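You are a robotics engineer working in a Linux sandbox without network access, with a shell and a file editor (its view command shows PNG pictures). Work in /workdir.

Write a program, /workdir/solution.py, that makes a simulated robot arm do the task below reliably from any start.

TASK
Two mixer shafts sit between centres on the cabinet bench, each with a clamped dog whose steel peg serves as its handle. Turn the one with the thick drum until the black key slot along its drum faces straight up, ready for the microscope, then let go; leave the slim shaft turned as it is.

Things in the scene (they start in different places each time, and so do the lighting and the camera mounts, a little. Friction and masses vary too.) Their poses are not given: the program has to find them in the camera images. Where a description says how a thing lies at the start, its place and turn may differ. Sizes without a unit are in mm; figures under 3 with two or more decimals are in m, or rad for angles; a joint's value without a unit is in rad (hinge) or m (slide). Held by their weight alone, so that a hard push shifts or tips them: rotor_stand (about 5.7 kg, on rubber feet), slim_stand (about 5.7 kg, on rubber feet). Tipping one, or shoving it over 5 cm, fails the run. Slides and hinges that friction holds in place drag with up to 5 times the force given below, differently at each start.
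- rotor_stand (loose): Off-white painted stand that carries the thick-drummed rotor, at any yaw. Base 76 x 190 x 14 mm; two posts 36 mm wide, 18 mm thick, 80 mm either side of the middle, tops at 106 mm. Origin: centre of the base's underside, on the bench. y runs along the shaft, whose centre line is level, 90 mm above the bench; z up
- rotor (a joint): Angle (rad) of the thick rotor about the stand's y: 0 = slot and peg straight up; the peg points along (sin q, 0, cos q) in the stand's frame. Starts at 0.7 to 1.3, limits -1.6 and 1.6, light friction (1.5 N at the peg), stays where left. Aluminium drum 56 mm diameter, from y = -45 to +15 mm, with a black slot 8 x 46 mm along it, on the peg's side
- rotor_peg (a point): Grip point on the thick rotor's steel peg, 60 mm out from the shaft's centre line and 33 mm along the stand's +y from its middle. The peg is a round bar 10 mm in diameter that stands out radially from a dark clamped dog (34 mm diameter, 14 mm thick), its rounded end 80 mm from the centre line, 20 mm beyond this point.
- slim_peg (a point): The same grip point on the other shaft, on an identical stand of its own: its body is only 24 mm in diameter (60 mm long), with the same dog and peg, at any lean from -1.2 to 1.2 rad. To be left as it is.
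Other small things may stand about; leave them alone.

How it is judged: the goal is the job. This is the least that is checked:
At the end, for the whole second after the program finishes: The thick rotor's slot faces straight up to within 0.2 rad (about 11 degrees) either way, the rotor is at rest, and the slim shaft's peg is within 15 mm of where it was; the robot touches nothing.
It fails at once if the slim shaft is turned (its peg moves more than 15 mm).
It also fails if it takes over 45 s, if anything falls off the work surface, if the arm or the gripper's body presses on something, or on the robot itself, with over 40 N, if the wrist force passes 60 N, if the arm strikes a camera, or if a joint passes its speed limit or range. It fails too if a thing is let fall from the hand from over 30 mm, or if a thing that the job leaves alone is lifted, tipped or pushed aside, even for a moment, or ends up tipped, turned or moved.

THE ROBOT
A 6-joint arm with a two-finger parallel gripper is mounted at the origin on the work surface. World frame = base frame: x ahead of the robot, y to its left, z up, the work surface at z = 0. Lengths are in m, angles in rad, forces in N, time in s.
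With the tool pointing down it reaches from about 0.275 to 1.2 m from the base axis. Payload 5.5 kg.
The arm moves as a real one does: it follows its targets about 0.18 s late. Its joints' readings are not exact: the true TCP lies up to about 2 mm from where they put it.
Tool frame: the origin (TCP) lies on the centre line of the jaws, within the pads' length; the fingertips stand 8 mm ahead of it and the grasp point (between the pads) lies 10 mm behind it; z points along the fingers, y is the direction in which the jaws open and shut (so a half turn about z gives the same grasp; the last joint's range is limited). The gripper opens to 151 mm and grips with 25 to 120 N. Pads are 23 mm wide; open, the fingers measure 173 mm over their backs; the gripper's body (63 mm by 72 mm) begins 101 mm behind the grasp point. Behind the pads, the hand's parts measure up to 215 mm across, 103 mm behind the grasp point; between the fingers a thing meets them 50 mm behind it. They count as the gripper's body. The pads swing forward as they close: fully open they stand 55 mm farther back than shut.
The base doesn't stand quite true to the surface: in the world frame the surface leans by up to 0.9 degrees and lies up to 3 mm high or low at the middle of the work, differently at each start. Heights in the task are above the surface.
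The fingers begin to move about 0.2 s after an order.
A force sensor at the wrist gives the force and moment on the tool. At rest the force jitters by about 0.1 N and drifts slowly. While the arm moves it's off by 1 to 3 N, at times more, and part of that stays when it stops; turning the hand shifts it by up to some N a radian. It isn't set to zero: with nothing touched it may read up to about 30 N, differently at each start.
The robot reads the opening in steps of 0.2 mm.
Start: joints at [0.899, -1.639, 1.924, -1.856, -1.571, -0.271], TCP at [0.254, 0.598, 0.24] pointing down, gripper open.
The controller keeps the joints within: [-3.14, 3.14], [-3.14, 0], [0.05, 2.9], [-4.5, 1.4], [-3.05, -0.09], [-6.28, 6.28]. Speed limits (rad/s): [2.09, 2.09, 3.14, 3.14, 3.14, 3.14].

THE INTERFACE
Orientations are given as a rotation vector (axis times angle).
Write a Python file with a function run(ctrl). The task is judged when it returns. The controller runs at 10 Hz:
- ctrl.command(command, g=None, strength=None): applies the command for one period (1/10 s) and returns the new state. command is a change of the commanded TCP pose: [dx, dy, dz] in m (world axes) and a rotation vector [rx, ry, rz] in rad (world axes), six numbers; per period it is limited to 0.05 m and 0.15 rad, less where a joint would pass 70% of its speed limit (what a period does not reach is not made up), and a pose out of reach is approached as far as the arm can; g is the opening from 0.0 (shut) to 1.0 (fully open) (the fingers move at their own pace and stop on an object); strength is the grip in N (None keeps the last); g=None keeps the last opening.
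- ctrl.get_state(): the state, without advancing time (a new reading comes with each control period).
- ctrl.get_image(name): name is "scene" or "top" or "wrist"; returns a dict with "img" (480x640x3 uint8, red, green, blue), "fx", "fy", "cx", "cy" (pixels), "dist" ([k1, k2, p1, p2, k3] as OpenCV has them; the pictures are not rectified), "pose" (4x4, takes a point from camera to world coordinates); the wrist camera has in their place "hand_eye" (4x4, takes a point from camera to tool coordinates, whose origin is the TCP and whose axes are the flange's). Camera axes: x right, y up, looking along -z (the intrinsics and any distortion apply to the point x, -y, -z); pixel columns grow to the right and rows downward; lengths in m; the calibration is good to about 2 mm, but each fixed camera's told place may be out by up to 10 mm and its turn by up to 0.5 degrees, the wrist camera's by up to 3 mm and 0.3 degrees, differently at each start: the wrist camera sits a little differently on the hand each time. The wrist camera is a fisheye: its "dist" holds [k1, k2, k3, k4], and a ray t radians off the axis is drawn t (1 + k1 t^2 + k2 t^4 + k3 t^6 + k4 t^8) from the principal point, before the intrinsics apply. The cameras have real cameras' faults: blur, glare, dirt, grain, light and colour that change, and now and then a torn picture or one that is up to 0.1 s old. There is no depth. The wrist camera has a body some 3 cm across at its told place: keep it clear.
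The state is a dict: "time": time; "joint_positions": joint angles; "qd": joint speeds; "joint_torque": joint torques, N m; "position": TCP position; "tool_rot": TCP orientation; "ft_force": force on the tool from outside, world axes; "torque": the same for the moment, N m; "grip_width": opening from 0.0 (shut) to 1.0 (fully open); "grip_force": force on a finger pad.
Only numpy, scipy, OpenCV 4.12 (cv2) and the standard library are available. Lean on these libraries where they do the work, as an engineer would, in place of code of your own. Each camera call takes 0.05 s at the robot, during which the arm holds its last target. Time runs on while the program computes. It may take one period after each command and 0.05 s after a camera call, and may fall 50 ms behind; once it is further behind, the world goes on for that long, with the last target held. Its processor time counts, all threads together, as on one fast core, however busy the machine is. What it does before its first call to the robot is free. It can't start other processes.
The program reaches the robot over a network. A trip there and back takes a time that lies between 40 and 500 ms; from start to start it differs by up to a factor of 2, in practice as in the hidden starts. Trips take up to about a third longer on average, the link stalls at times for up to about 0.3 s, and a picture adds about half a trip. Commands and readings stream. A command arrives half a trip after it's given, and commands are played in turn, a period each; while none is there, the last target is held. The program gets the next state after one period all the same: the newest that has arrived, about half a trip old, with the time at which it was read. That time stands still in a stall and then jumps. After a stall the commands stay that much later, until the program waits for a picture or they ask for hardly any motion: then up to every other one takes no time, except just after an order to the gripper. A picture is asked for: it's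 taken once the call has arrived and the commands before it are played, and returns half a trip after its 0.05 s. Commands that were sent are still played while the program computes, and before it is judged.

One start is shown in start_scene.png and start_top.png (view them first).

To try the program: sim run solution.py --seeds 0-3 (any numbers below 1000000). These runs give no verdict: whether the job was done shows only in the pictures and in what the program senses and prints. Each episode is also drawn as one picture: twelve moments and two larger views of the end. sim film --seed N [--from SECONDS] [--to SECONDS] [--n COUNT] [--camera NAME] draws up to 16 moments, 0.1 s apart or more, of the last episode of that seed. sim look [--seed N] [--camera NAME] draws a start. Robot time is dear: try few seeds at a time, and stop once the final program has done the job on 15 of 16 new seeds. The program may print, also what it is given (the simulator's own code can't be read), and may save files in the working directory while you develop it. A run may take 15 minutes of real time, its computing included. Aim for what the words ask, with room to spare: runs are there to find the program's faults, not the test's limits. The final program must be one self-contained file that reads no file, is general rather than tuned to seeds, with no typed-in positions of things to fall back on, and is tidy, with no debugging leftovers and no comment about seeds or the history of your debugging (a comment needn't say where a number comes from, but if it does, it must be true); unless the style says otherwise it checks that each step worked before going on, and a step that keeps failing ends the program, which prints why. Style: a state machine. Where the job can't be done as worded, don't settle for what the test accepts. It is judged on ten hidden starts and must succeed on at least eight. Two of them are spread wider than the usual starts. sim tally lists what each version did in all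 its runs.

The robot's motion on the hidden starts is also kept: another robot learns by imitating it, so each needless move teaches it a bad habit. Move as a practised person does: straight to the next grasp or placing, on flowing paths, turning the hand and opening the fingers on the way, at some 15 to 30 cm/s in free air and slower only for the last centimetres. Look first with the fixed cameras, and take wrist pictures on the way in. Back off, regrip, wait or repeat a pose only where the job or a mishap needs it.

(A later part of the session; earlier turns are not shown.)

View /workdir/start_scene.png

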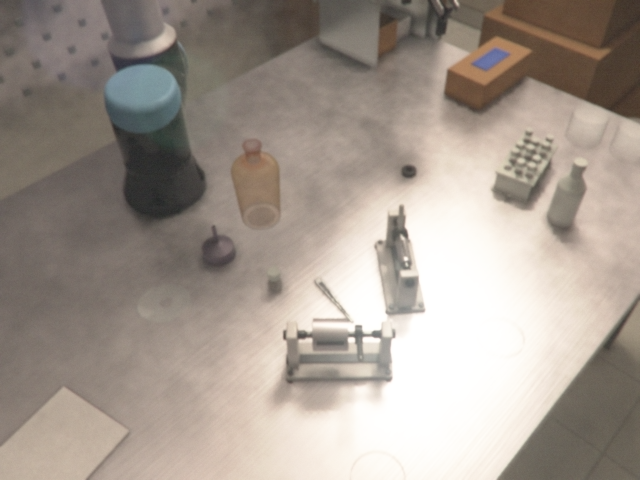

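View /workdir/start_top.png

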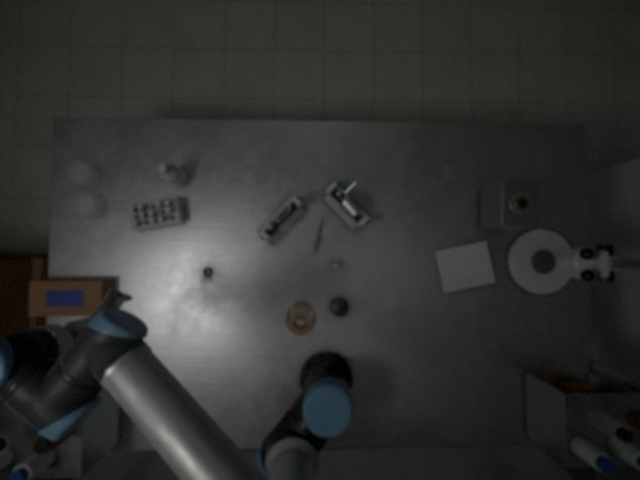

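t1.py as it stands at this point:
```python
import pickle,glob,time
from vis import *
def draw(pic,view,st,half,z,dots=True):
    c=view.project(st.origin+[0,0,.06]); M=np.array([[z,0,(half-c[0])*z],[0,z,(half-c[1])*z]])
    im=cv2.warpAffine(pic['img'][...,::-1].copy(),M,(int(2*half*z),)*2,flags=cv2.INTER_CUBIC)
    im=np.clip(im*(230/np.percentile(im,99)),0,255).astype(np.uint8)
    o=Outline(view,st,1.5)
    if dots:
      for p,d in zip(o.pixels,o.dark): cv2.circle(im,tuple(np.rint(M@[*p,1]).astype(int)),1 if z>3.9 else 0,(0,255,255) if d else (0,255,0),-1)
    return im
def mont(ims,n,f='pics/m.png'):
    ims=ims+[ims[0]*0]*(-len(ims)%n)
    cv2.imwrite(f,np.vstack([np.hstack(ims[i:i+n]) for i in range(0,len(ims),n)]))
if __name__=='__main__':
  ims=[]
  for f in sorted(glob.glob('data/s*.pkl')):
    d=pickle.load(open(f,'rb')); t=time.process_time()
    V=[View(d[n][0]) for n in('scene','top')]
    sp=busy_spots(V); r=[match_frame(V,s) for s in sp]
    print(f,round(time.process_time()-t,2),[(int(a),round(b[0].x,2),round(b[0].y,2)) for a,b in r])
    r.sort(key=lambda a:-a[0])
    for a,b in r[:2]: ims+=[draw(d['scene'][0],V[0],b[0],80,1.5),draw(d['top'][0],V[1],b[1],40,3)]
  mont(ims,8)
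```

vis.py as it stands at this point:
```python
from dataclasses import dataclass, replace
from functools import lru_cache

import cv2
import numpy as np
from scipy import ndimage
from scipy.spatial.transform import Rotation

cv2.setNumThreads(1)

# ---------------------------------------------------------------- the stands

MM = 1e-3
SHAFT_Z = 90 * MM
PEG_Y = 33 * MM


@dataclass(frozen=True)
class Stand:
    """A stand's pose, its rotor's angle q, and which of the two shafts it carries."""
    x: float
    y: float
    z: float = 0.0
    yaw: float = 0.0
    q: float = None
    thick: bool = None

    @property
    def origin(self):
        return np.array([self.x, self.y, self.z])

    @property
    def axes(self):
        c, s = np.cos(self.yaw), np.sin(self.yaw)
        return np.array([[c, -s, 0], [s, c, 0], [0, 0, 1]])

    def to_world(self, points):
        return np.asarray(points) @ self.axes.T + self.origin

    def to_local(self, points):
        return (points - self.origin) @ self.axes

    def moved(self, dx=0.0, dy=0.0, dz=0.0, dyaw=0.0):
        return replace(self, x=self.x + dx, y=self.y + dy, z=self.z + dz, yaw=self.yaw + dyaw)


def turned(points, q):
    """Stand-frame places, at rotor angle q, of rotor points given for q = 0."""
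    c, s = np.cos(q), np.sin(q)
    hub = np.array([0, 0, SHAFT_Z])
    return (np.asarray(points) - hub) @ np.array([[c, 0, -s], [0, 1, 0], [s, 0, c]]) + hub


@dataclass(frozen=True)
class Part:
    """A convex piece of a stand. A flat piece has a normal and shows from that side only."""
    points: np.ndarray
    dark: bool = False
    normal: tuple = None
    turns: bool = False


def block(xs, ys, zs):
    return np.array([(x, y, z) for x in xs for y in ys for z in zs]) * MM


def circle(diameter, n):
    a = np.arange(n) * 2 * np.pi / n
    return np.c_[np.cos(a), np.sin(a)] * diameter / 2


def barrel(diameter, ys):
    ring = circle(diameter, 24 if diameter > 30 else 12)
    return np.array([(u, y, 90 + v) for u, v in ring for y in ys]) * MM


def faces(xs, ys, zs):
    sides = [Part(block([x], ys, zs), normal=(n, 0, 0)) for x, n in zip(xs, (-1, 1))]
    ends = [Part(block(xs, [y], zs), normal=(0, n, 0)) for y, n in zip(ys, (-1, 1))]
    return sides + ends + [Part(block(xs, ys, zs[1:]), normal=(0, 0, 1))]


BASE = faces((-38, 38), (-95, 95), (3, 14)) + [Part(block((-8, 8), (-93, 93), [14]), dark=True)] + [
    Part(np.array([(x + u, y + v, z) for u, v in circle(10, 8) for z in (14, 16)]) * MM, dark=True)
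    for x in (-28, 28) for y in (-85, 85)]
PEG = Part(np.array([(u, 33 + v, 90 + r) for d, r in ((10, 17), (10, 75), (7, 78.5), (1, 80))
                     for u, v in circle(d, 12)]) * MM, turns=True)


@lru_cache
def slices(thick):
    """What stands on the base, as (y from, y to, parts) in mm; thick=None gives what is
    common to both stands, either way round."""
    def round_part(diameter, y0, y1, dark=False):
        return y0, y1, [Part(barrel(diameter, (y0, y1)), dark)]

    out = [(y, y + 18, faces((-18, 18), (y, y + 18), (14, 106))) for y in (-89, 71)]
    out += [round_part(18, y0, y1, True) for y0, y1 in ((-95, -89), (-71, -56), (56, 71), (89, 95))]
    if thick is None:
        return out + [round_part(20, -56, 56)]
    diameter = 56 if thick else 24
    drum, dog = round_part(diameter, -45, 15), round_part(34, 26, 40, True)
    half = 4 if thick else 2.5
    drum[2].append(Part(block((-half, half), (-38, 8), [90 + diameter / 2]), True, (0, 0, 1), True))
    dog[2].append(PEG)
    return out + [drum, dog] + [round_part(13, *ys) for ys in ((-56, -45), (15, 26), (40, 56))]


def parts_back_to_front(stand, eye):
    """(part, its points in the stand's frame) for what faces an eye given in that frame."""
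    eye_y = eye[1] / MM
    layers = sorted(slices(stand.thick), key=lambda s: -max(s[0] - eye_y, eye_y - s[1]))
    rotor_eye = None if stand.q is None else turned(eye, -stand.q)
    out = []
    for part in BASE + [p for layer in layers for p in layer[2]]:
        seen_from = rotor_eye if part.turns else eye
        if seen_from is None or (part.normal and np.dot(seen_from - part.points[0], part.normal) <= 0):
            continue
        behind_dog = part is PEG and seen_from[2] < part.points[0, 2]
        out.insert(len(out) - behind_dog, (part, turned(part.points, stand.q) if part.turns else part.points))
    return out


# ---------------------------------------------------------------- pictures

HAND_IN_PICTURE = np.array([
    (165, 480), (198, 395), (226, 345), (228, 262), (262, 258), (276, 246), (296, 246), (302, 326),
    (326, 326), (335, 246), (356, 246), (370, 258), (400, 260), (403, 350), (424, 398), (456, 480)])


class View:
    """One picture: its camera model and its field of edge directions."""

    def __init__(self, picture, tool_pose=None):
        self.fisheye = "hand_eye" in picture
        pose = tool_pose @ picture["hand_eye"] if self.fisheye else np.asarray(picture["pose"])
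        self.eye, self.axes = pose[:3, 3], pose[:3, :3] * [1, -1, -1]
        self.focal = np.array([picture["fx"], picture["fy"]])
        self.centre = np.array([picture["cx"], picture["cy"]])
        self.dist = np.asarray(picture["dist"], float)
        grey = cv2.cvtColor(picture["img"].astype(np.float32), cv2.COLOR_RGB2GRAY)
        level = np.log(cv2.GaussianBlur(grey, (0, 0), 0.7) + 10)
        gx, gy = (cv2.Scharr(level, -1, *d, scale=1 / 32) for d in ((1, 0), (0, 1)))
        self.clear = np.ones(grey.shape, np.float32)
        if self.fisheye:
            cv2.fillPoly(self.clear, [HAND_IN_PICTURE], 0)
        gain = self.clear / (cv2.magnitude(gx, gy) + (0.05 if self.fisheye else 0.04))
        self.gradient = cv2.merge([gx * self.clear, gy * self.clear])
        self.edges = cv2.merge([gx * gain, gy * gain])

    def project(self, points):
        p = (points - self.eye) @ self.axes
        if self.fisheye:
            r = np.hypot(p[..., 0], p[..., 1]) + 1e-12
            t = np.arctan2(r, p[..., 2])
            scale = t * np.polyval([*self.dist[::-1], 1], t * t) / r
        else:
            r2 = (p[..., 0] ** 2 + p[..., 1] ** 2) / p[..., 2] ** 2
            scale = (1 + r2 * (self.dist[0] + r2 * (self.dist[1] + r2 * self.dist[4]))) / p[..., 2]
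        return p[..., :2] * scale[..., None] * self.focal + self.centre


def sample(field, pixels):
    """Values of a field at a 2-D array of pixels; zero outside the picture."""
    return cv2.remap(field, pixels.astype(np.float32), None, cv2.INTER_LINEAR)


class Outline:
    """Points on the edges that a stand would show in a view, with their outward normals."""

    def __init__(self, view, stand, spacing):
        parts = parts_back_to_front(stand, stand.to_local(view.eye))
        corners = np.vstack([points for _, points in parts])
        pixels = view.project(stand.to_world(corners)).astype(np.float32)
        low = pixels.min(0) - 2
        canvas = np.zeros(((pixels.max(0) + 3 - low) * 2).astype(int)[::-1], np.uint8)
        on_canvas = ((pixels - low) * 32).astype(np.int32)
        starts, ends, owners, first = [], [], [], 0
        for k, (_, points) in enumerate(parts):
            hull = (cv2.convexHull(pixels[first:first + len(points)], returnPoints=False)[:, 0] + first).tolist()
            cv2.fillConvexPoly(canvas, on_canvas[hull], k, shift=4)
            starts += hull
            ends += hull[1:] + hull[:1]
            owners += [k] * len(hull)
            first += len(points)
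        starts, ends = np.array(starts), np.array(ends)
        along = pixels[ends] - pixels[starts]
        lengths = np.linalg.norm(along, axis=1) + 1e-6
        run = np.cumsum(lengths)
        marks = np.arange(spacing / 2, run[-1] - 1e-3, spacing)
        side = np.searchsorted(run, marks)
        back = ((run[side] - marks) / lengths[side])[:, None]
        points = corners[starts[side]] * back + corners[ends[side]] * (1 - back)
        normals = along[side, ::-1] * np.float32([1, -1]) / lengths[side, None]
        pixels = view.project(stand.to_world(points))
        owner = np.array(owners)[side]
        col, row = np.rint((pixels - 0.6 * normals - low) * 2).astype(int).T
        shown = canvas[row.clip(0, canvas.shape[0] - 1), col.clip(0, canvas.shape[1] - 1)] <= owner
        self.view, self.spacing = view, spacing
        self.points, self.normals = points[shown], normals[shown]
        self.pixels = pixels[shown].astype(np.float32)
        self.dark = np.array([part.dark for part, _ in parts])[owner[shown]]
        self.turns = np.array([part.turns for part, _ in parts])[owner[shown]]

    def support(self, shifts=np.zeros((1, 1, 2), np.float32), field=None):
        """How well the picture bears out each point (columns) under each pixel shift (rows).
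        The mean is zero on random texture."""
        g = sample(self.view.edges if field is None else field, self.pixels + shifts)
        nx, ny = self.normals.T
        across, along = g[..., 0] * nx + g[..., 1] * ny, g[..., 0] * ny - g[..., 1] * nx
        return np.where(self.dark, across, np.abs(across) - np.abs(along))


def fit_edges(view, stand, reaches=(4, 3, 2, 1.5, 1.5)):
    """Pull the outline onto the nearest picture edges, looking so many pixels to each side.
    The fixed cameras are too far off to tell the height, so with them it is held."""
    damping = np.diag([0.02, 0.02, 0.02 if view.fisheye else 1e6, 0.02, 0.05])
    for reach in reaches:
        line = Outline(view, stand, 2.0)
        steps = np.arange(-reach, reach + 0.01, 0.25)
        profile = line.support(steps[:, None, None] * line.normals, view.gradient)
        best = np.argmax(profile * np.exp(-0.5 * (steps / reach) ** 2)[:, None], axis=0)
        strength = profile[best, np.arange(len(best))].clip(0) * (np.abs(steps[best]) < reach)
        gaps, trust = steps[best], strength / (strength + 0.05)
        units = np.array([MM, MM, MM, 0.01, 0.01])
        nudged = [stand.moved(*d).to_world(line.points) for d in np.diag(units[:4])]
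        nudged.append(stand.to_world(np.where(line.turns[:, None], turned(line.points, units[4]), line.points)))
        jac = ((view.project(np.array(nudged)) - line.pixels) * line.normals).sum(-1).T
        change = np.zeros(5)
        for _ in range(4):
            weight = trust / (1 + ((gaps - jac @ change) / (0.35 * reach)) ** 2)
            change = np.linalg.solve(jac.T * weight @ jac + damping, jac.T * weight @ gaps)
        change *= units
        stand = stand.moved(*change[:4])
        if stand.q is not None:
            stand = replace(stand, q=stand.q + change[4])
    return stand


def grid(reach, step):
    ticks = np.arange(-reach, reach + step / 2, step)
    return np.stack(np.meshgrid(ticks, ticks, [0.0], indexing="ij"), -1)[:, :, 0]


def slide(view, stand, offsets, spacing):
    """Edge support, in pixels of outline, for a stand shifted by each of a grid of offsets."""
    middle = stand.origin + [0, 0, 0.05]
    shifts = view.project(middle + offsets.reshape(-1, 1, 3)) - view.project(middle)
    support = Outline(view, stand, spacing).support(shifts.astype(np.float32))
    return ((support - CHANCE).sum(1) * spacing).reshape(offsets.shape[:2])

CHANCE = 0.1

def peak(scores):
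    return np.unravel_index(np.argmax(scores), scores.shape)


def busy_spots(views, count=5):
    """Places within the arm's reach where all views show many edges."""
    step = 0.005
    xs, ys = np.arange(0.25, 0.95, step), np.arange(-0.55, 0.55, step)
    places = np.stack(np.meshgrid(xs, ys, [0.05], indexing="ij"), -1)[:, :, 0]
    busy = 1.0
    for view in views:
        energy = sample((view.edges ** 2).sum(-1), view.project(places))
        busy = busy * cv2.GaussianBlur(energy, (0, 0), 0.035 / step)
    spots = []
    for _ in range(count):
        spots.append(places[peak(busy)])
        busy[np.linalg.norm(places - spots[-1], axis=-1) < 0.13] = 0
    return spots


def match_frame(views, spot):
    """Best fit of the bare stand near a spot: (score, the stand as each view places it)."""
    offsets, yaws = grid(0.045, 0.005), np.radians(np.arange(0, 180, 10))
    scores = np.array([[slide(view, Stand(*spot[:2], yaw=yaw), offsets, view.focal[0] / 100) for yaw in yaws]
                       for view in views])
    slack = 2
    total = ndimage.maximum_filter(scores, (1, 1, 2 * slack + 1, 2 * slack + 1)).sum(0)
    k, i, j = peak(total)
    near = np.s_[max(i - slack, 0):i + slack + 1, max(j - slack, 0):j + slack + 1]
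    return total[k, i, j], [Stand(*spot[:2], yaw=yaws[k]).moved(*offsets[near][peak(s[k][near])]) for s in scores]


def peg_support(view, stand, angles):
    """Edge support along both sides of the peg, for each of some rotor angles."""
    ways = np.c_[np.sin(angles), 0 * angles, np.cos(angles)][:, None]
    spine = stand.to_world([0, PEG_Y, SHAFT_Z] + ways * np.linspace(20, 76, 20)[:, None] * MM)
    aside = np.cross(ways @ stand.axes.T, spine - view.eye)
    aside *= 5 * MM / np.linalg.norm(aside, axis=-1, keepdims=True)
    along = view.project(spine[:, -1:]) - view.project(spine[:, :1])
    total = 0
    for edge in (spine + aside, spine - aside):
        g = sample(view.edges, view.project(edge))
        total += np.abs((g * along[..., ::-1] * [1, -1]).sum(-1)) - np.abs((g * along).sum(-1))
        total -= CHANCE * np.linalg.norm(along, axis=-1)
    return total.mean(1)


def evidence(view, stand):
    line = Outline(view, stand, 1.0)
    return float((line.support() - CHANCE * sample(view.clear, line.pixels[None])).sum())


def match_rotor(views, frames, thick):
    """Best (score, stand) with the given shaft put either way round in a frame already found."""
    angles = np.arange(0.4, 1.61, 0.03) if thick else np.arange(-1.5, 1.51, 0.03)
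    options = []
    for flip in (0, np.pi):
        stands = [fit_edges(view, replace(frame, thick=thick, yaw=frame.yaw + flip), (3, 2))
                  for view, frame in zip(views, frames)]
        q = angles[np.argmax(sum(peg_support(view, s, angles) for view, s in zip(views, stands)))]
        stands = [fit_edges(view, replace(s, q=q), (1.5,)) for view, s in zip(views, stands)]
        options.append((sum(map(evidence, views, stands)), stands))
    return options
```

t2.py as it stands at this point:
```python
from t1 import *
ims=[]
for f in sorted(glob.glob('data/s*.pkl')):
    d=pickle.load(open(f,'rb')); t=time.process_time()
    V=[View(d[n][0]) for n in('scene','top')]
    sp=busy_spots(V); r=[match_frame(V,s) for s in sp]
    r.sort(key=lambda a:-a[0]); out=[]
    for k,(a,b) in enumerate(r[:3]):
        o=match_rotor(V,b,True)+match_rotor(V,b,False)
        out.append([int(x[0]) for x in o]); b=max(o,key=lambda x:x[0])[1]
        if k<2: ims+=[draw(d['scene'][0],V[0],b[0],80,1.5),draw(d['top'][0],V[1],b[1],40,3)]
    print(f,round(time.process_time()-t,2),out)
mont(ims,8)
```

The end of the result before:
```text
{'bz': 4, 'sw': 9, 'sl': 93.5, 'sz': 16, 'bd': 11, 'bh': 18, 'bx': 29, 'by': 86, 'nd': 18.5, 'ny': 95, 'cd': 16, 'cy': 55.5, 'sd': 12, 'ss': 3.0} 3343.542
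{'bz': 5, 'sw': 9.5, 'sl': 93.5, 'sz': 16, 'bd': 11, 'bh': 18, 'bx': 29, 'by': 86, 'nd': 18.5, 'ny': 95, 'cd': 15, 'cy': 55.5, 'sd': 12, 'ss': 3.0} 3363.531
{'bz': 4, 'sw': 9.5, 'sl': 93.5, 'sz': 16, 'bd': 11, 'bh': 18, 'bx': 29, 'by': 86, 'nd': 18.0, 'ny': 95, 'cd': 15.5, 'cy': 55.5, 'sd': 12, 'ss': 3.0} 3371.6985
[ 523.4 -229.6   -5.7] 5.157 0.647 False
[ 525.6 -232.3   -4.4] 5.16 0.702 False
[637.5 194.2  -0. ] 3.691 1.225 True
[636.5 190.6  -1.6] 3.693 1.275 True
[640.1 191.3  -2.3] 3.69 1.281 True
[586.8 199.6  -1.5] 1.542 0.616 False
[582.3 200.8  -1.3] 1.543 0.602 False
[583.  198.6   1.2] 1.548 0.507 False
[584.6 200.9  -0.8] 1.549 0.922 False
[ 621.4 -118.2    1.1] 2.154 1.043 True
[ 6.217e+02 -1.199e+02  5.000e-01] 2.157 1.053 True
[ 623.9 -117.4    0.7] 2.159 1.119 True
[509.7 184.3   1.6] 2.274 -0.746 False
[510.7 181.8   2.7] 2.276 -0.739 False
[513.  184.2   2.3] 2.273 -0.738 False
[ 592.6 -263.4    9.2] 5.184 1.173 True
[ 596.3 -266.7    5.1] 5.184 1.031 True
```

```bash
cd /workdir; export OMP_NUM_THREADS=1; python3 - <<'E'
src=open('vis.py').read()
for a,b in [("(-95, 95), (3, 14)","(-95, 95), (4, 14)"),("(-8, 8), (-93, 93), [14]","(-9.5, 9.5), (-93.5, 93.5), [15.5]"),("circle(10, 8) for z in (14, 16)","circle(11, 8) for z in (14, 18)"),
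 ("(-28, 28) for y in (-85, 85)","(-29, 29) for y in (-86, 86)"),
 ("[round_part(18, y0, y1, True) for y0, y1 in ((-95, -89), (-71, -56), (56, 71), (89, 95))]","[round_part(*size, True) for size in ((18, -95, -89), (16, -71, -56), (16, 56, 71), (18, 89, 95))]"),
 ("round_part(13,","round_part(12,"),("else 2.5","else 3")]:
    assert a in src; src=src.replace(a,b)
i=src.index('def peg_support'); j=src.index('def evidence')
src=src[:i]+'''def unit(vectors):
    return vectors / np.linalg.norm(vectors, axis=-1, keepdims=True)


def curve_support(view, curves):
    """Edge strength across and along each piece of some 3-D curves (rows), times its length."""
    pixels = view.project(curves)
    pieces = np.diff(pixels, axis=1)
    g = sample(view.edges, pixels[:, :-1] + pieces / 2)
    across, along = (g * pieces[..., ::-1] * [1, -1]).sum(-1), (g * pieces).sum(-1)
    return across, np.abs(across) - np.abs(along) - CHANCE * np.linalg.norm(pieces, axis=-1)


def angle_support(view, stand, angles):
    """Edge support for the peg's sides, its round end and the slot, at each rotor angle."""
    out = (np.c_[np.sin(angles), 0 * angles, np.cos(angles)] @ stand.axes.T)[:, None]
    shaft, hub = stand.axes[:, 1], stand.to_world([0, 0, SHAFT_Z])
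    spine = hub + shaft * PEG_Y + out * np.linspace(20, 75, 20)[:, None] * MM
    sight = unit(spine[:, -1:] - view.eye)
    aside = 5 * MM * unit(np.cross(out, sight))
    arc = np.linspace(0, np.pi, 9)[:, None]
    end = spine[:, -1:] + aside * np.cos(arc) + np.cross(sight, aside) * np.sin(arc)
    total = sum(weight * curve_support(view, curve)[1].sum(1)
                for weight, curve in ((1, spine + aside), (1, spine - aside), (2, end)))
    radius, half = (28, 4) if stand.thick else (12, 3)
    slot = hub + (out * radius + shaft * np.linspace(-38, 8, 12)[:, None]) * MM
    facing = (unit(view.eye - slot[:, :1]) * out).sum((1, 2))
    for side in (-1, 1):
        across = curve_support(view, slot + side * half * MM * np.cross(shaft, out))[0]
        total -= side * across.sum(1) * np.clip(4 * facing, 0, 1)
    return total


'''+src[j:]
src=src.replace('peg_support','angle_support')
open('vis.py','w').write(src)
E
cat > t5.py <<'E'
from t1 import *
import vis
def ev2(view,stand):
    line=Outline(view,stand,1.0)
    st=np.array([0,-3,-2,2,3],np.float32)
    s=line.support(st[:,None,None]*line.normals)
    return float(np.where(line.dark,s[0]-.2,s[0]-s[1:].mean(0)).sum())
def ev3(view,stand):
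    line=Outline(view,stand,1.0); s=line.support()[0]
    return float((s-.25*sample(view.clear,line.pixels[None])[0]).sum())
def ev4(view,stand):
    line=Outline(view,stand,1.0); s=line.support()[0]
    a=np.diff(view.project(stand.to_world([[0,-.04,.09],[0,.01,.09]])),axis=0)[0];a/=np.linalg.norm(a)
    par=abs(line.normals@a)<.3
    return float((s-np.where(par,.35,.1)*sample(view.clear,line.pixels[None])[0]).sum())
E=[evidence,ev2,ev3,ev4]
for f in sorted(glob.glob('data/s*.pkl')):
    d=pickle.load(open(f,'rb'))
    V=[View(d[n][0]) for n in('scene','top')]
    r=sorted([match_frame(V,s) for s in busy_spots(V)],key=lambda a:-a[0]); out=[]
    for a,b in r[:2]:
        T,S=[max(match_rotor(V,b,t),key=lambda x:x[0])[1] for t in (True,False)]
        out.append([int(sum(map(e,V,T))-sum(map(e,V,S))) for e in E]+[int(T[0].q*100)])
    out.sort(); print(f,out,np.diff(out,axis=0)[0,:-1])
for w,T,s in pickle.load(open('fits.pkl','rb')):
    v=View(w,T); th=s.thick or abs(s.x-.622)<.005; s=replace(s,thick=th)
    a=np.arange(-1.6,1.6,.01); s=replace(s,q=a[np.argmax(angle_support(v,s,a))])
    print(th,round(s.x,2),round(s.q,2),round(fit_edges(v,s,(1.5,1.5)).q,2),[int(e(v,replace(s,thick=True))-e(v,replace(s,thick=False))) for e in E])
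E
python3 t5.py
```

```text
data/s00.pkl [[-94, -87, -89, -75, 76], [-49, -58, -53, -49, 98]] [45 29 36 26]
data/s01.pkl [[-124, -117, -120, -108, 38], [69, 86, 73, 77, 110]] [193 203 193 185]
data/s02.pkl [[-77, -48, -82, -77, 77], [49, 64, 50, 60, 57]] [126 112 132 137]
data/s03.pkl [[-95, -68, -87, -90, 73], [84, 85, 86, 95, 71]] [179 153 173 185]
data/s04.pkl [[-65, -24, -49, -39, 93], [33, 48, 47, 58, 97]] [98 72 96 97]
data/s05.pkl [[-122, -66, -106, -88, 38], [37, 60, 42, 54, 130]] [159 126 148 142]
data/s06.pkl [[-62, -17, -65, -70, 60], [24, 52, 20, 31, 75]] [ 86  69  85 101]
data/s07.pkl [[-31, -7, -37, -15, 40], [72, 92, 80, 92, 99]] [103  99 117 107]
data/s08.pkl [[-65, -41, -64, -57, 75], [-43, 8, -34, -17, 107]] [22 49 30 40]
data/s09.pkl [[-82, -50, -87, -64, 60], [124, 140, 130, 142, 90]] [206 190 217 206]
data/s10.pkl [[-43, -22, -45, -29, 71], [34, 44, 37, 44, 124]] [77 66 82 73]
data/s11.pkl [[-64, -15, -61, -38, 39], [99, 93, 105, 147, 88]] [163 108 166 185]
data/s12.pkl [[-125, -69, -103, -103, 79], [59, 81, 75, 90, 117]] [184 150 178 193]
data/s13.pkl [[-69, -41, -71, -54, 51], [26, 70, 49, 65, 130]] [ 95 111 120 119]
data/s14.pkl [[-90, -59, -85, -71, 55], [-21, -9, -24, -8, 70]] [69 50 61 63]
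data/s15.pkl [[-60, -27, -63, -52, 69], [-4, 17, 16, 33, 126]] [56 44 79 85]
data/s16.pkl [[-79, -65, -87, -71, 43], [102, 132, 108, 123, 115]] [181 197 195 194]
data/s17.pkl [[-158, -105, -145, -138, 52], [33, 47, 30, 41, 71]] [191 152 175 179]
data/s18.pkl [[-117, -76, -101, -86, 38], [72, 64, 87, 100, 85]] [189 140 188 186]
data/s19.pkl [[-114, -97, -107, -99, 71], [46, 50, 47, 59, 109]] [160 147 154 158]
False 0.52 0.64 0.64 [-42, -47, -39, -34]
False 0.53 0.71 0.69 [-139, -112, -137, -125]
True 0.64 1.22 1.22 [63, 99, 64, 76]
True 0.64 1.28 1.28 [69, 62, 69, 73]
True 0.64 1.29 1.29 [50, 54, 55, 59]
False 0.59 0.62 0.61 [-89, -74, -83, -70]
False 0.58 0.56 0.59 [-171, -184, -177, -170]
False 0.58 0.5 0.5 [-96, -91, -96, -88]
False 0.58 -1.22 -1.23 [-60, -50, -59, -49]
True 0.62 1.05 1.05 [87, 96, 90, 97]
True 0.62 1.08 1.07 [57, 79, 55, 62]
True 0.62 1.12 1.12 [84, 113, 102, 113]
False 0.51 -0.74 -0.75 [-132, -93, -122, -109]
False 0.51 -0.74 -0.74 [-112, -100, -109, -101]
False 0.51 -0.76 -0.74 [-40, -36, -39, -37]
True 0.59 1.17 1.17 [6, 3, 6, 7]
True 0.6 -0.38 -0.38 [37, 37, 34, 38]
```

```bash
cd /workdir; export OMP_NUM_THREADS=1; cat > t6.py <<'E'
import pickle,numpy as np,types,sys,glob
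from multiprocessing import Pool
src=open('vis.py').read()
EV='''
def evidence(view,stand):
    line=Outline(view,stand,1.0); s=line.support()[0]
    a=unit(np.diff(view.project(stand.to_world([[0,-.04,.09],[0,.01,.09]])),axis=0)[0])
    par=abs(line.normals@a)<.3
    return float((s-np.where(par,PAR,.1)*sample(view.clear,line.pixels[None])[0]) @ np.where(par&~line.dark,W,1))
'''
variants={'base':[], 'ev4':EV+'PAR=.35;W=1','ev4w':EV+'PAR=.35;W=.3','ev4w0':EV+'PAR=.35;W=0',
 'g02':[('else 0.04','else 0.02')],'g08':[('else 0.04','else 0.08')],'mid12':[('round_part(20, -56','round_part(12, -56')],
 'sharp':[('level = np.log(cv2.GaussianBlur(grey, (0, 0), 0.7) + 10)','level = np.log(cv2.GaussianBlur(grey, (0, 0), 0.7) + 10); level=2*(level-.8*cv2.GaussianBlur(level,(0,0),2))')],
 'fine':[('grid(0.045, 0.005), np.radians(np.arange(0, 180, 10))','grid(0.044, 0.004), np.radians(np.arange(0, 180, 6))')]}
variants['sharp_w']=variants['sharp']+[('def match_rotor',EV+'PAR=.35;W=.3\ndef match_rotor')]
variants['sharp_w_fine']=variants['sharp_w']+variants['fine']
def go(k):
    v=variants[k]; s=src
    if isinstance(v,str): s+=v
    else:
        for a,b in v: assert a in s; s=s.replace(a,b)
    m=types.ModuleType('mm'); sys.modules['mm']=m; exec(s,m.__dict__); M=[];R=[];R2=[];FL=[]
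    for f in sorted(glob.glob('data/s*.pkl')):
        d=pickle.load(open(f,'rb'))
        V=[m.View(d[n][0]) for n in('scene','top')]
        r=[]
        for c in sorted([m.match_frame(V,s) for s in m.busy_spots(V)],key=lambda a:-a[0]):
            if all(np.linalg.norm(c[1][0].origin-o[1][0].origin)>.12 for o in r): r.append(c)
        o=np.array([[[x[0] for x in m.match_rotor(V,b,t)] for t in (True,False)] for a,b in r[:3]]); e=o.max(2)
        df=e[:2,0]-e[:2,1]; t=df.argmax()
        M.append(int(abs(df[0]-df[1])*np.sign(r[t][1][0].y))); R.append(int(r[1][0]-r[2][0])); R2.append(int(e[1].max()-e[2].max())); FL.append(int(abs(o[t,0,0]-o[t,0,1])))
    return k,M,sorted(R)[:4],sorted(R2)[:4],sorted(FL)[:3]
for r in Pool(4).map(go,variants): print(*r)
E
python3 t6.py
```

```text
base [44, 193, -126, -180, 98, -160, 86, -104, 21, -207, 77, 164, -184, -96, -68, 56, -181, 191, -190, -161] [12, 99, 157, 159] [99, 231, 290, 351] [13, 64, 123]
ev4 [26, 185, -137, -185, 98, -143, 102, -108, 40, -206, 74, 185, -194, -120, -62, 85, -194, 179, -186, -158] [12, 99, 157, 159] [55, 205, 291, 326] [18, 81, 133]
ev4w [31, 146, -102, -143, 84, -122, 80, -106, 58, -156, 72, 136, -178, -122, -60, 61, -168, 172, -146, -124] [12, 99, 157, 159] [5, 159, 224, 234] [17, 73, 123]
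ev4w0 [34, 130, -87, -124, 79, -113, 70, -105, 66, -135, 71, 115, -172, -122, -60, 51, -157, 169, -129, -110] [12, 99, 157, 159] [-16, 139, 180, 207] [16, 69, 116]
g02 [76, 210, -144, -210, 107, -186, 115, -110, 23, -235, 81, 250, -207, -115, -83, -2, -218, 238, -147, -177] [37, 132, 156, 167] [125, 215, 280, 390] [27, 71, 89]
g08 [34, 155, -102, -145, 70, -107, 67, -89, 17, -170, 59, 136, -147, -79, -55, 44, -142, 152, -86, -131] [2, 117, 138, 141] [86, 91, 190, 282] [11, 52, 83]
mid12 [52, 196, -127, -180, 107, -184, 86, -104, 15, -209, 77, 216, -182, -93, -64, 56, -178, 191, -177, -174] [27, 99, 166, 171] [112, 236, 308, 360] [13, 57, 128]
sharp [103, 203, -147, -251, 139, -185, 136, -116, 48, -247, 136, 230, -245, -134, -85, 123, -211, 211, -235, -185] [20, 129, 158, 169] [111, 243, 366, 369] [49, 61, 95]
fine [83, 190, -120, -209, 103, -153, 116, -107, 13, -198, 78, 186, -182, -81, -52, 72, -164, 205, -230, -141] [9, 180, 186, 191] [0, 273, 334, 377] [7, 53, 114]
sharp_w [63, 149, -132, -201, 129, -137, 127, -109, 81, -204, 121, 147, -218, -131, -74, 109, -202, 176, -218, -139] [20, 129, 158, 169] [38, 215, 264, 274] [49, 72, 90]
sharp_w_fine [82, 146, -121, -213, 192, -130, 138, -145, 87, -195, 99, 154, -222, -146, -64, 101, -199, 198, -205, -127] [25, 197, 230, 235] [44, 205, 279, 290] [54, 75, 124]
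```

```bash
cd /workdir; python3 - <<'E'
s=open('vis.py').read()
def rep(a,b):
    global s
    assert a in s,a; s=s.replace(a,b)
rep("0.7) + 10)\n","0.7) + 10)\n        if not self.fisheye:  # the fixed cameras are soft: sharpen\n            level = 2 * (level - 0.8 * cv2.GaussianBlur(level, (0, 0), 2))\n")
rep('round_part(20, -56','round_part(12, -56')
rep('grid(0.045, 0.005), np.radians(np.arange(0, 180, 10))','grid(0.048, 0.004), np.radians(np.arange(0, 180, 7.5))')
rep("slack = 2\n","slack = 2  # grid steps to each side by which the cameras may disagree\n")
rep("\nCHANCE = 0.1\n","\n")
rep("HAND_IN_PICTURE = ","CHANCE = 0.1  # edge support below this counts against a model\n# What the hand hides of the wrist picture at the opening it travels with.\nHAND_IN_PICTURE = ")
rep("    return options\n","    return max(options, key=lambda option: option[0])\n")
rep('Best (score, stand) with the given shaft put either way round in a frame already found.','Best (score, stand per view) with the given shaft put either way round in a found frame.')
rep("np.arange(0.4, 1.61, 0.03) if thick else np.arange(-1.5, 1.51, 0.03)","ANGLES[ANGLES > 0.3] if thick else ANGLES")
rep("PEG_Y = 33 * MM\n","PEG_Y = 33 * MM\nANGLES = np.arange(-1.6, 1.61, 0.02)  # the rotor's range\n")
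rep("def evidence(view, stand):\n",'def evidence(view, stand):\n    """Edge support for a stand, in pixels of outline."""\n')
s+='''

@dataclass
class Sighting:
    """A stand as the fixed cameras see it, fitted as if it carried the thick rotor."""
    stand: Stand
    score: float
    thickness: float  # how much better the thick rotor fits than the slim shaft
    angle_votes: np.ndarray


def find_stands(views):
    """The stands in the fixed views, the likelier bearer of the thick drum first."""
    frames = []
    for _, found in sorted((match_frame(views, spot) for spot in busy_spots(views)), key=lambda m: -m[0]):
        if all(np.linalg.norm(found[0].origin - other[0].origin) > 0.12 for other in frames):
            frames.append(found)
    sightings = []
    for found in frames[:3]:
        (thick, stands), (slim, _) = (match_rotor(views, found, kind) for kind in (True, False))
        x, y, _ = np.mean([stand.origin for stand in stands], axis=0)
        votes = sum(angle_support(view, stand, ANGLES) for view, stand in zip(views, stands))
        sightings.append(Sighting(replace(stands[0], x=x, y=y), max(thick, slim), thick - slim, votes))
    best = sorted((s for s in sightings if s.score > MIN_FIXED_SCORE), key=lambda s: -s.score)[:2]
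    return sorted(best, key=lambda s: -s.thickness)


def refit(view, stand, angle_votes=0.0):
    """Fit a roughly known stand, and its rotor's angle, to a wrist view."""
    offsets = grid(0.024, 0.002)
    guesses = [replace(stand, q=None, yaw=stand.yaw + turn) for turn in (-0.08, 0, 0.08)]
    k, i, j = peak(np.array([slide(view, guess, offsets, 4.0) for guess in guesses]))
    stand = fit_edges(view, guesses[k].moved(*offsets[i, j]), (4, 3, 2))
    q = ANGLES[np.argmax(angle_support(view, stand, ANGLES) + angle_votes)]
    return fit_edges(view, replace(stand, q=q), (1.5, 1.5))
'''
rep("CHANCE = 0.1","MIN_FIXED_SCORE = 150\nMIN_WRIST_SCORE = 150\nCHANCE = 0.1")
rep("reaches=(4, 3, 2, 1.5, 1.5)","reaches")
open('vis.py','w').write(s)
E
cat > head.py <<'E'
"""Turn the thick-drummed rotor by its peg until its key slot faces straight up.

An outline model of the stands is fitted to the edges in the fixed cameras' pictures, and again
to a wrist picture taken on the way in. The hand, pointing down, pinches the peg with its jaws
closing along the shaft and carries it round the shaft's centre line, the peg pivoting between
the pads. A last wrist picture, after letting go, checks the result.
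"""
E
cat > mot.py <<'E'


# ---------------------------------------------------------------- the arm

PERIOD = 0.1
FULL_OPENING = 151 * MM
TRAVEL_OPENING = 0.3
GRIP_STRENGTH = 25
UP = np.array([0.0, 0.0, 1.0])


def pace(length, speed, end_speed=None, accel=0.5):
    """Shares of a path done after each period: speed up, cruise, ease to a stop.
    With end_speed, the last 2 cm go no faster than that."""
    length = max(length, MM)
    done = (np.arange(400) + 0.5) / 400 * length
    left = length - done
    v = np.minimum(speed, np.sqrt(2 * accel * np.minimum(done, left)))
    if end_speed:
        v = np.minimum(v, np.sqrt(end_speed ** 2 + 2 * accel * (left - 0.02).clip(0)))
    times = np.r_[0, np.cumsum(length / 400 / v)]
    ticks = np.linspace(0, times[-1], int(np.ceil(times[-1] / PERIOD)) + 1)
    return np.interp(ticks[1:], times, np.linspace(0, 1, 401))


class Arm:
    """The controller, with a record of the pose it has been told to take."""

    def __init__(self, ctrl):
        self.ctrl = ctrl
        self.state = ctrl.get_state()
        self.target = np.array(self.state["position"])
        self.facing = Rotation.from_rotvec(self.state["tool_rot"])
        self.zero_force()

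    def zero_force(self):
        self.force_offset = np.array(self.state["ft_force"])

    @property
    def force(self):
        return self.state["ft_force"] - self.force_offset

    @property
    def opening(self):
        return self.state["grip_width"] * FULL_OPENING

    def step(self, position=None, facing=None, g=None):
        position = self.target if position is None else position
        facing = self.facing if facing is None else facing
        change = np.r_[position - self.target, (facing * self.facing.inv()).as_rotvec()]
        self.state = self.ctrl.command(change, g=g, strength=GRIP_STRENGTH)
        self.target, self.facing = position, facing

    def move(self, goal, facing=None, via=None, speed=0.27, end_speed=None, force_limit=np.inf):
        """Go to a pose on a curve that bends towards via. False if a force stopped the move."""
        start_facing = self.facing
        turn = np.zeros(3) if facing is None else (facing * start_facing.inv()).as_rotvec()
        via = (self.target + goal) / 2 if via is None else via
        curve = BPoly(np.array([self.target, via, goal])[:, None], [0, 1])
        knots = np.linspace(0, 1, 100)
        run = np.r_[0, np.cumsum(np.linalg.norm(np.diff(curve(knots), axis=0), axis=1))]
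        length = max(run[-1], np.linalg.norm(turn) * speed)  # the hand turns at most 1 rad/s
        for share in pace(length, speed, end_speed):
            self.step(curve(np.interp(share * run[-1], run, knots)),
                      Rotation.from_rotvec(turn * share) * start_facing, TRAVEL_OPENING)
            if np.linalg.norm(self.force) > force_limit:
                return False
        return True

    def wait_until(self, condition, seconds):
        for _ in range(round(seconds / PERIOD)):
            if condition():
                return True
            self.step()
        return condition()

    def arrived(self, within):
        return np.linalg.norm(self.state["position"] - self.target) < within

    def wrist_view(self):
        picture = self.ctrl.get_image("wrist")
        self.state = self.ctrl.get_state()
        pose = np.eye(4)
        pose[:3, :3] = Rotation.from_rotvec(self.state["tool_rot"]).as_matrix()
        pose[:3, 3] = self.state["position"]
        return View(picture, pose)


# ---------------------------------------------------------------- the job

GRIP_RADIUS = 66 * MM
PAD_DEPTH = 4 * MM
LOOK_HEIGHT = 0.21
LOOK_ASIDE = 0.05
UPRIGHT = 0.08
YIELD = 0.0
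TRIES = 3


class JobFailed(Exception):
    pass


def grip_place(q, radius=GRIP_RADIUS, y=PEG_Y):
    """Where the TCP is, in the stand's frame, when it holds the peg at rotor angle q."""
    return turned([0, y, SHAFT_Z + radius], q) - PAD_DEPTH * UP


class Job:
    """The state machine: each state is a method that returns the next one, or None when done."""

    def __init__(self, ctrl):
        self.ctrl, self.arm = ctrl, Arm(ctrl)
        self.sightings, self.stand, self.angle_votes = [], None, 0.0
        self.setbacks = Counter()

    def retry(self, state, why):
        self.setbacks[why] += 1
        if self.setbacks[why] >= TRIES:
            raise JobFailed(why)
        print(f"{why}: trying again")
        return state

    def hand_facing(self):
        """Pointing down with the jaws closing along the shaft, whichever way round is nearer."""
        ways = [Rotation.from_euler("xz", [np.pi, self.stand.yaw + flip]) for flip in (0, np.pi)]
        return min(ways, key=lambda way: (way * self.arm.facing.inv()).magnitude())

    def survey(self):
        self.sightings = find_stands([View(self.ctrl.get_image(name)) for name in ("scene", "top")])
        if not self.sightings:
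            return self.retry(self.survey, "the fixed cameras show no stand")
        return self.choose

    def choose(self):
        self.stand, self.angle_votes = self.sightings[0].stand, self.sightings[0].angle_votes
        return self.approach

    def approach(self):
        """Go above the peg, to where the fingers hide nothing and the peg's lean shows."""
        arm, stand, facing = self.arm, self.stand, self.hand_facing()
        camera_on_peg_side = facing.apply([1, 0, 0]) @ stand.axes[:, 0] > 0
        x = -0.01 if camera_on_peg_side else 0.075 * np.sin(stand.q)
        y = PEG_Y + np.copysign(LOOK_ASIDE, stand.to_local(arm.target)[1] - PEG_Y)
        arm.move(stand.to_world([x, y, LOOK_HEIGHT]), facing)
        if not arm.wait_until(lambda: arm.arrived(4 * MM), 2.0):
            raise JobFailed("the arm cannot reach the stand")
        return self.inspect

    def inspect(self):
        """Measure the stand from close by, and make sure that its drum is the thick one."""
        view = self.arm.wrist_view()
        fits = refit(view, self.stand, self.angle_votes), refit(view, self.stand.moved(dyaw=np.pi))
        stand = max(fits, key=lambda fit: evidence(view, fit))
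        thick, slim = evidence(view, stand), evidence(view, replace(stand, thick=False))
        if thick > max(slim, MIN_WRIST_SCORE):
            self.stand = stand
            return self.reach
        raise JobFailed("no thick drum")

    def reach(self):
        arm = self.arm
        goal = self.stand.to_world(grip_place(self.stand.q))
        arm.zero_force()
        if not arm.move(goal, self.hand_facing(), via=[*goal[:2], arm.target[2] - 0.015],
                        speed=0.2, end_speed=0.07, force_limit=12):
            return self.retry(self.withdraw, "the fingers met something on the way down")
        return self.grasp

    def grasp(self):
        arm = self.arm
        arm.step(g=0.0)
        closed = arm.wait_until(lambda: arm.opening < 13 * MM and arm.state["grip_force"] > 10, 2.0)
        if not closed or arm.opening < 7 * MM:
            return self.retry(self.release, "the fingers did not close on the peg")
        return self.turn

    def turn(self):
        """Carry the peg round the shaft, yielding to forces across the arc."""
        arm, stand = self.arm, self.stand
        radius, y = GRIP_RADIUS, PEG_Y
        for share in pace(abs(stand.q) * radius, 0.06, accel=0.2):
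            q = stand.q * (1 - share)
            arm.step(stand.to_world(grip_place(q, radius, y)))
            if np.linalg.norm(arm.force) > 40:
                return self.retry(self.release, "the rotor resists turning")
            if arm.opening < 5 * MM:
                return self.retry(self.release, "the peg slipped out of the fingers")
        return self.release

    def release(self):
        arm = self.arm
        arm.step(g=TRAVEL_OPENING)
        if not arm.wait_until(lambda: arm.opening > 14 * MM, 2.0):
            raise JobFailed("the fingers do not open")
        return self.withdraw

    def withdraw(self):
        arm = self.arm
        arm.move(np.array([*arm.target[:2], self.stand.z + LOOK_HEIGHT]), speed=0.2)
        if not arm.wait_until(lambda: arm.arrived(4 * MM), 2.0):
            raise JobFailed("the hand does not come clear of the peg")
        return self.check

    def check(self):
        view = self.arm.wrist_view()
        stand = refit(view, self.stand)
        if evidence(view, stand) < MIN_WRIST_SCORE:
            return self.retry(self.check, "the wrist picture does not show how the rotor stands")
        self.stand = stand
        if abs(stand.q) > UPRIGHT:
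            return self.retry(self.reach, "the slot does not face up")
        print(f"done: the slot is {np.degrees(stand.q):+.1f} degrees from straight up")
        return None


def run(ctrl):
    state = Job(ctrl).survey
    try:
        while state:
            state = state()
    except JobFailed as why:
        print(f"stopped in state '{state.__name__}': {why}")
E
cat > wrap.py <<'E'


import pickle
class Rec:
    def __init__(s,c): s.c=c; s.log=[]; s.pics=[]; s.name=''; s.job=None
    def get_state(s): return s.c.get_state()
    def get_image(s,n):
        p=s.c.get_image(n); s.pics.append((n,s.name,p,s.c.get_state(),dict(vars(s.job.stand)) if s.job.stand else None)); return p
    def command(s,c,g=None,strength=None):
        st=s.c.command(c,g=g,strength=strength); j=s.job
        s.log.append((s.name,st,j.stand.to_local(j.arm.target+c[:3]),j.stand.to_local(st['position']),(st['ft_force']-j.arm.force_offset)@j.stand.axes)); return st
def run(ctrl):
    r=Rec(ctrl); j=r.job=Job(r); state=j.survey; fits=[]; T=[]
    try:
        while state:
            r.name=state.__name__; state=state(); T.append('%s %.1f'%(r.name,ctrl.get_state()['time']))
            if r.name=='survey': print([(int(s.score),int(s.thickness)) for s in j.sightings])
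            if r.name in('choose','inspect','check'): s=j.stand; fits.append(dict(vars(s))); print(r.name,'%.1f %.1f %.1f yaw %.3f q %.3f'%(*s.origin*1e3,s.yaw,s.q))
    except JobFailed as why: print('FAILED',why)
    name='%06d'%(int(abs(r.pics[0][2]['pose'][0,3])*1e6)%1000000); print(name,*T)
    pickle.dump(dict(log=r.log,pics=r.pics,fits=fits),open('data/r%s.pkl'%name,'wb'))
E
cat > build.sh <<'E'
cat head.py vis.py mot.py | sed 's/^from dataclasses/from collections import Counter\n&/; s/^from scipy.spatial/from scipy.interpolate import BPoly\n&/' > solution.py; cat solution.py wrap.py > dev.py
E
cat > lg.py <<'E'
import pickle,sys,numpy as np
np.set_printoptions(suppress=True,precision=1,floatmode='fixed')
for n in sys.argv[1:]:
  print(n)
  for nm,s,t,p,f in pickle.load(open(f'data/r{n}.pkl','rb'))['log']:
    if nm in('grasp','turn','release'): print(nm[:4],'%.2f'%s['time'],t*1e3,p*1e3,f,'%.1f %.0f'%(s['grip_width']*151,s['grip_force']))
E
sh build.sh; sim run dev.py --seeds 14-16
```

```text
seed 14: ran (15.84 s, 0.82 s of it while the program computed)
  peaks (forces smoothed over 0.04 s; joint_speed as a share of its limit): {'wrist_N': 19.56, 'joint_speed': 0.28}
  printed:
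    [(633, 44), (622, -89)]
    choose 615.5 -106.5 -0.0 yaw 2.171 q 0.733
    inspect 623.7 -119.7 0.3 yaw 2.155 q 1.069
    the slot does not face up: trying again
    check 623.3 -119.2 1.0 yaw 2.154 q 0.103
    done: the slot is +1.5 degrees from straight up
    check 623.2 -119.3 1.1 yaw 2.155 q 0.026
    022177 survey 1.2 choose 1.2 approach 5.1 inspect 5.5 reach 6.7 grasp 7.4 turn 8.9 release 9.4 withdraw 10.4 check 10.7 reach 11.5 grasp 12.2 turn 12.6 release 13.1 withdraw 14.1 check 14.5
seed 15: ran (14.78 s, 0.82 s of it while the program computed)
  peaks (forces smoothed over 0.04 s; joint_speed as a share of its limit): {'wrist_N': 28.15, 'joint_speed': 0.23}
  printed:
    [(487, 31), (692, -74)]
    choose 641.6 196.6 -0.0 yaw 3.683 q 1.294
    inspect 638.0 194.3 0.7 yaw 3.690 q 1.219
    the slot does not face up: trying again
    check 636.3 193.9 -0.4 yaw 3.687 q 0.180
    done: the slot is +1.8 degrees from straight up
    check 636.8 194.6 0.3 yaw 3.693 q 0.031
    009181 survey 1.1 choose 1.1 approach 3.9 inspect 4.2 reach 5.5 grasp 6.0 turn 7.7 release 8.3 withdraw 9.6 check 9.8 reach 10.7 grasp 11.3 turn 11.8 release 12.2 withdraw 13.2 check 13.4
seed 16: ran (15.99 s, 0.76 s of it while the program computed)
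  peaks (forces smoothed over 0.04 s; joint_speed as a share of its limit): {'wrist_N': 13.18, 'joint_speed': 0.27}
  printed:
    [(759, 109), (663, -111)]
    choose 589.4 -264.7 -0.0 yaw 5.156 q 1.164
    inspect 593.0 -270.3 5.3 yaw 5.181 q 1.170
    the slot does not face up: trying again
    check 593.2 -268.7 5.9 yaw 5.186 q 0.150
    done: the slot is +1.4 degrees from straight up
    check 593.4 -268.7 5.7 yaw 5.180 q 0.024
    038619 survey 1.1 choose 1.1 approach 5.6 inspect 5.8 reach 6.9 grasp 7.5 turn 9.1 release 9.6 withdraw 10.7 check 11.0 reach 11.8 grasp 12.4 turn 12.9 release 13.4 withdraw 14.4 check 14.7
seed 14 drawn, picture: /workdir/pics/film_26_14.png
seed 15 drawn, picture: /workdir/pics/film_26_15.png
seed 16 drawn, picture: /workdir/pics/film_26_16.png
3 run
```

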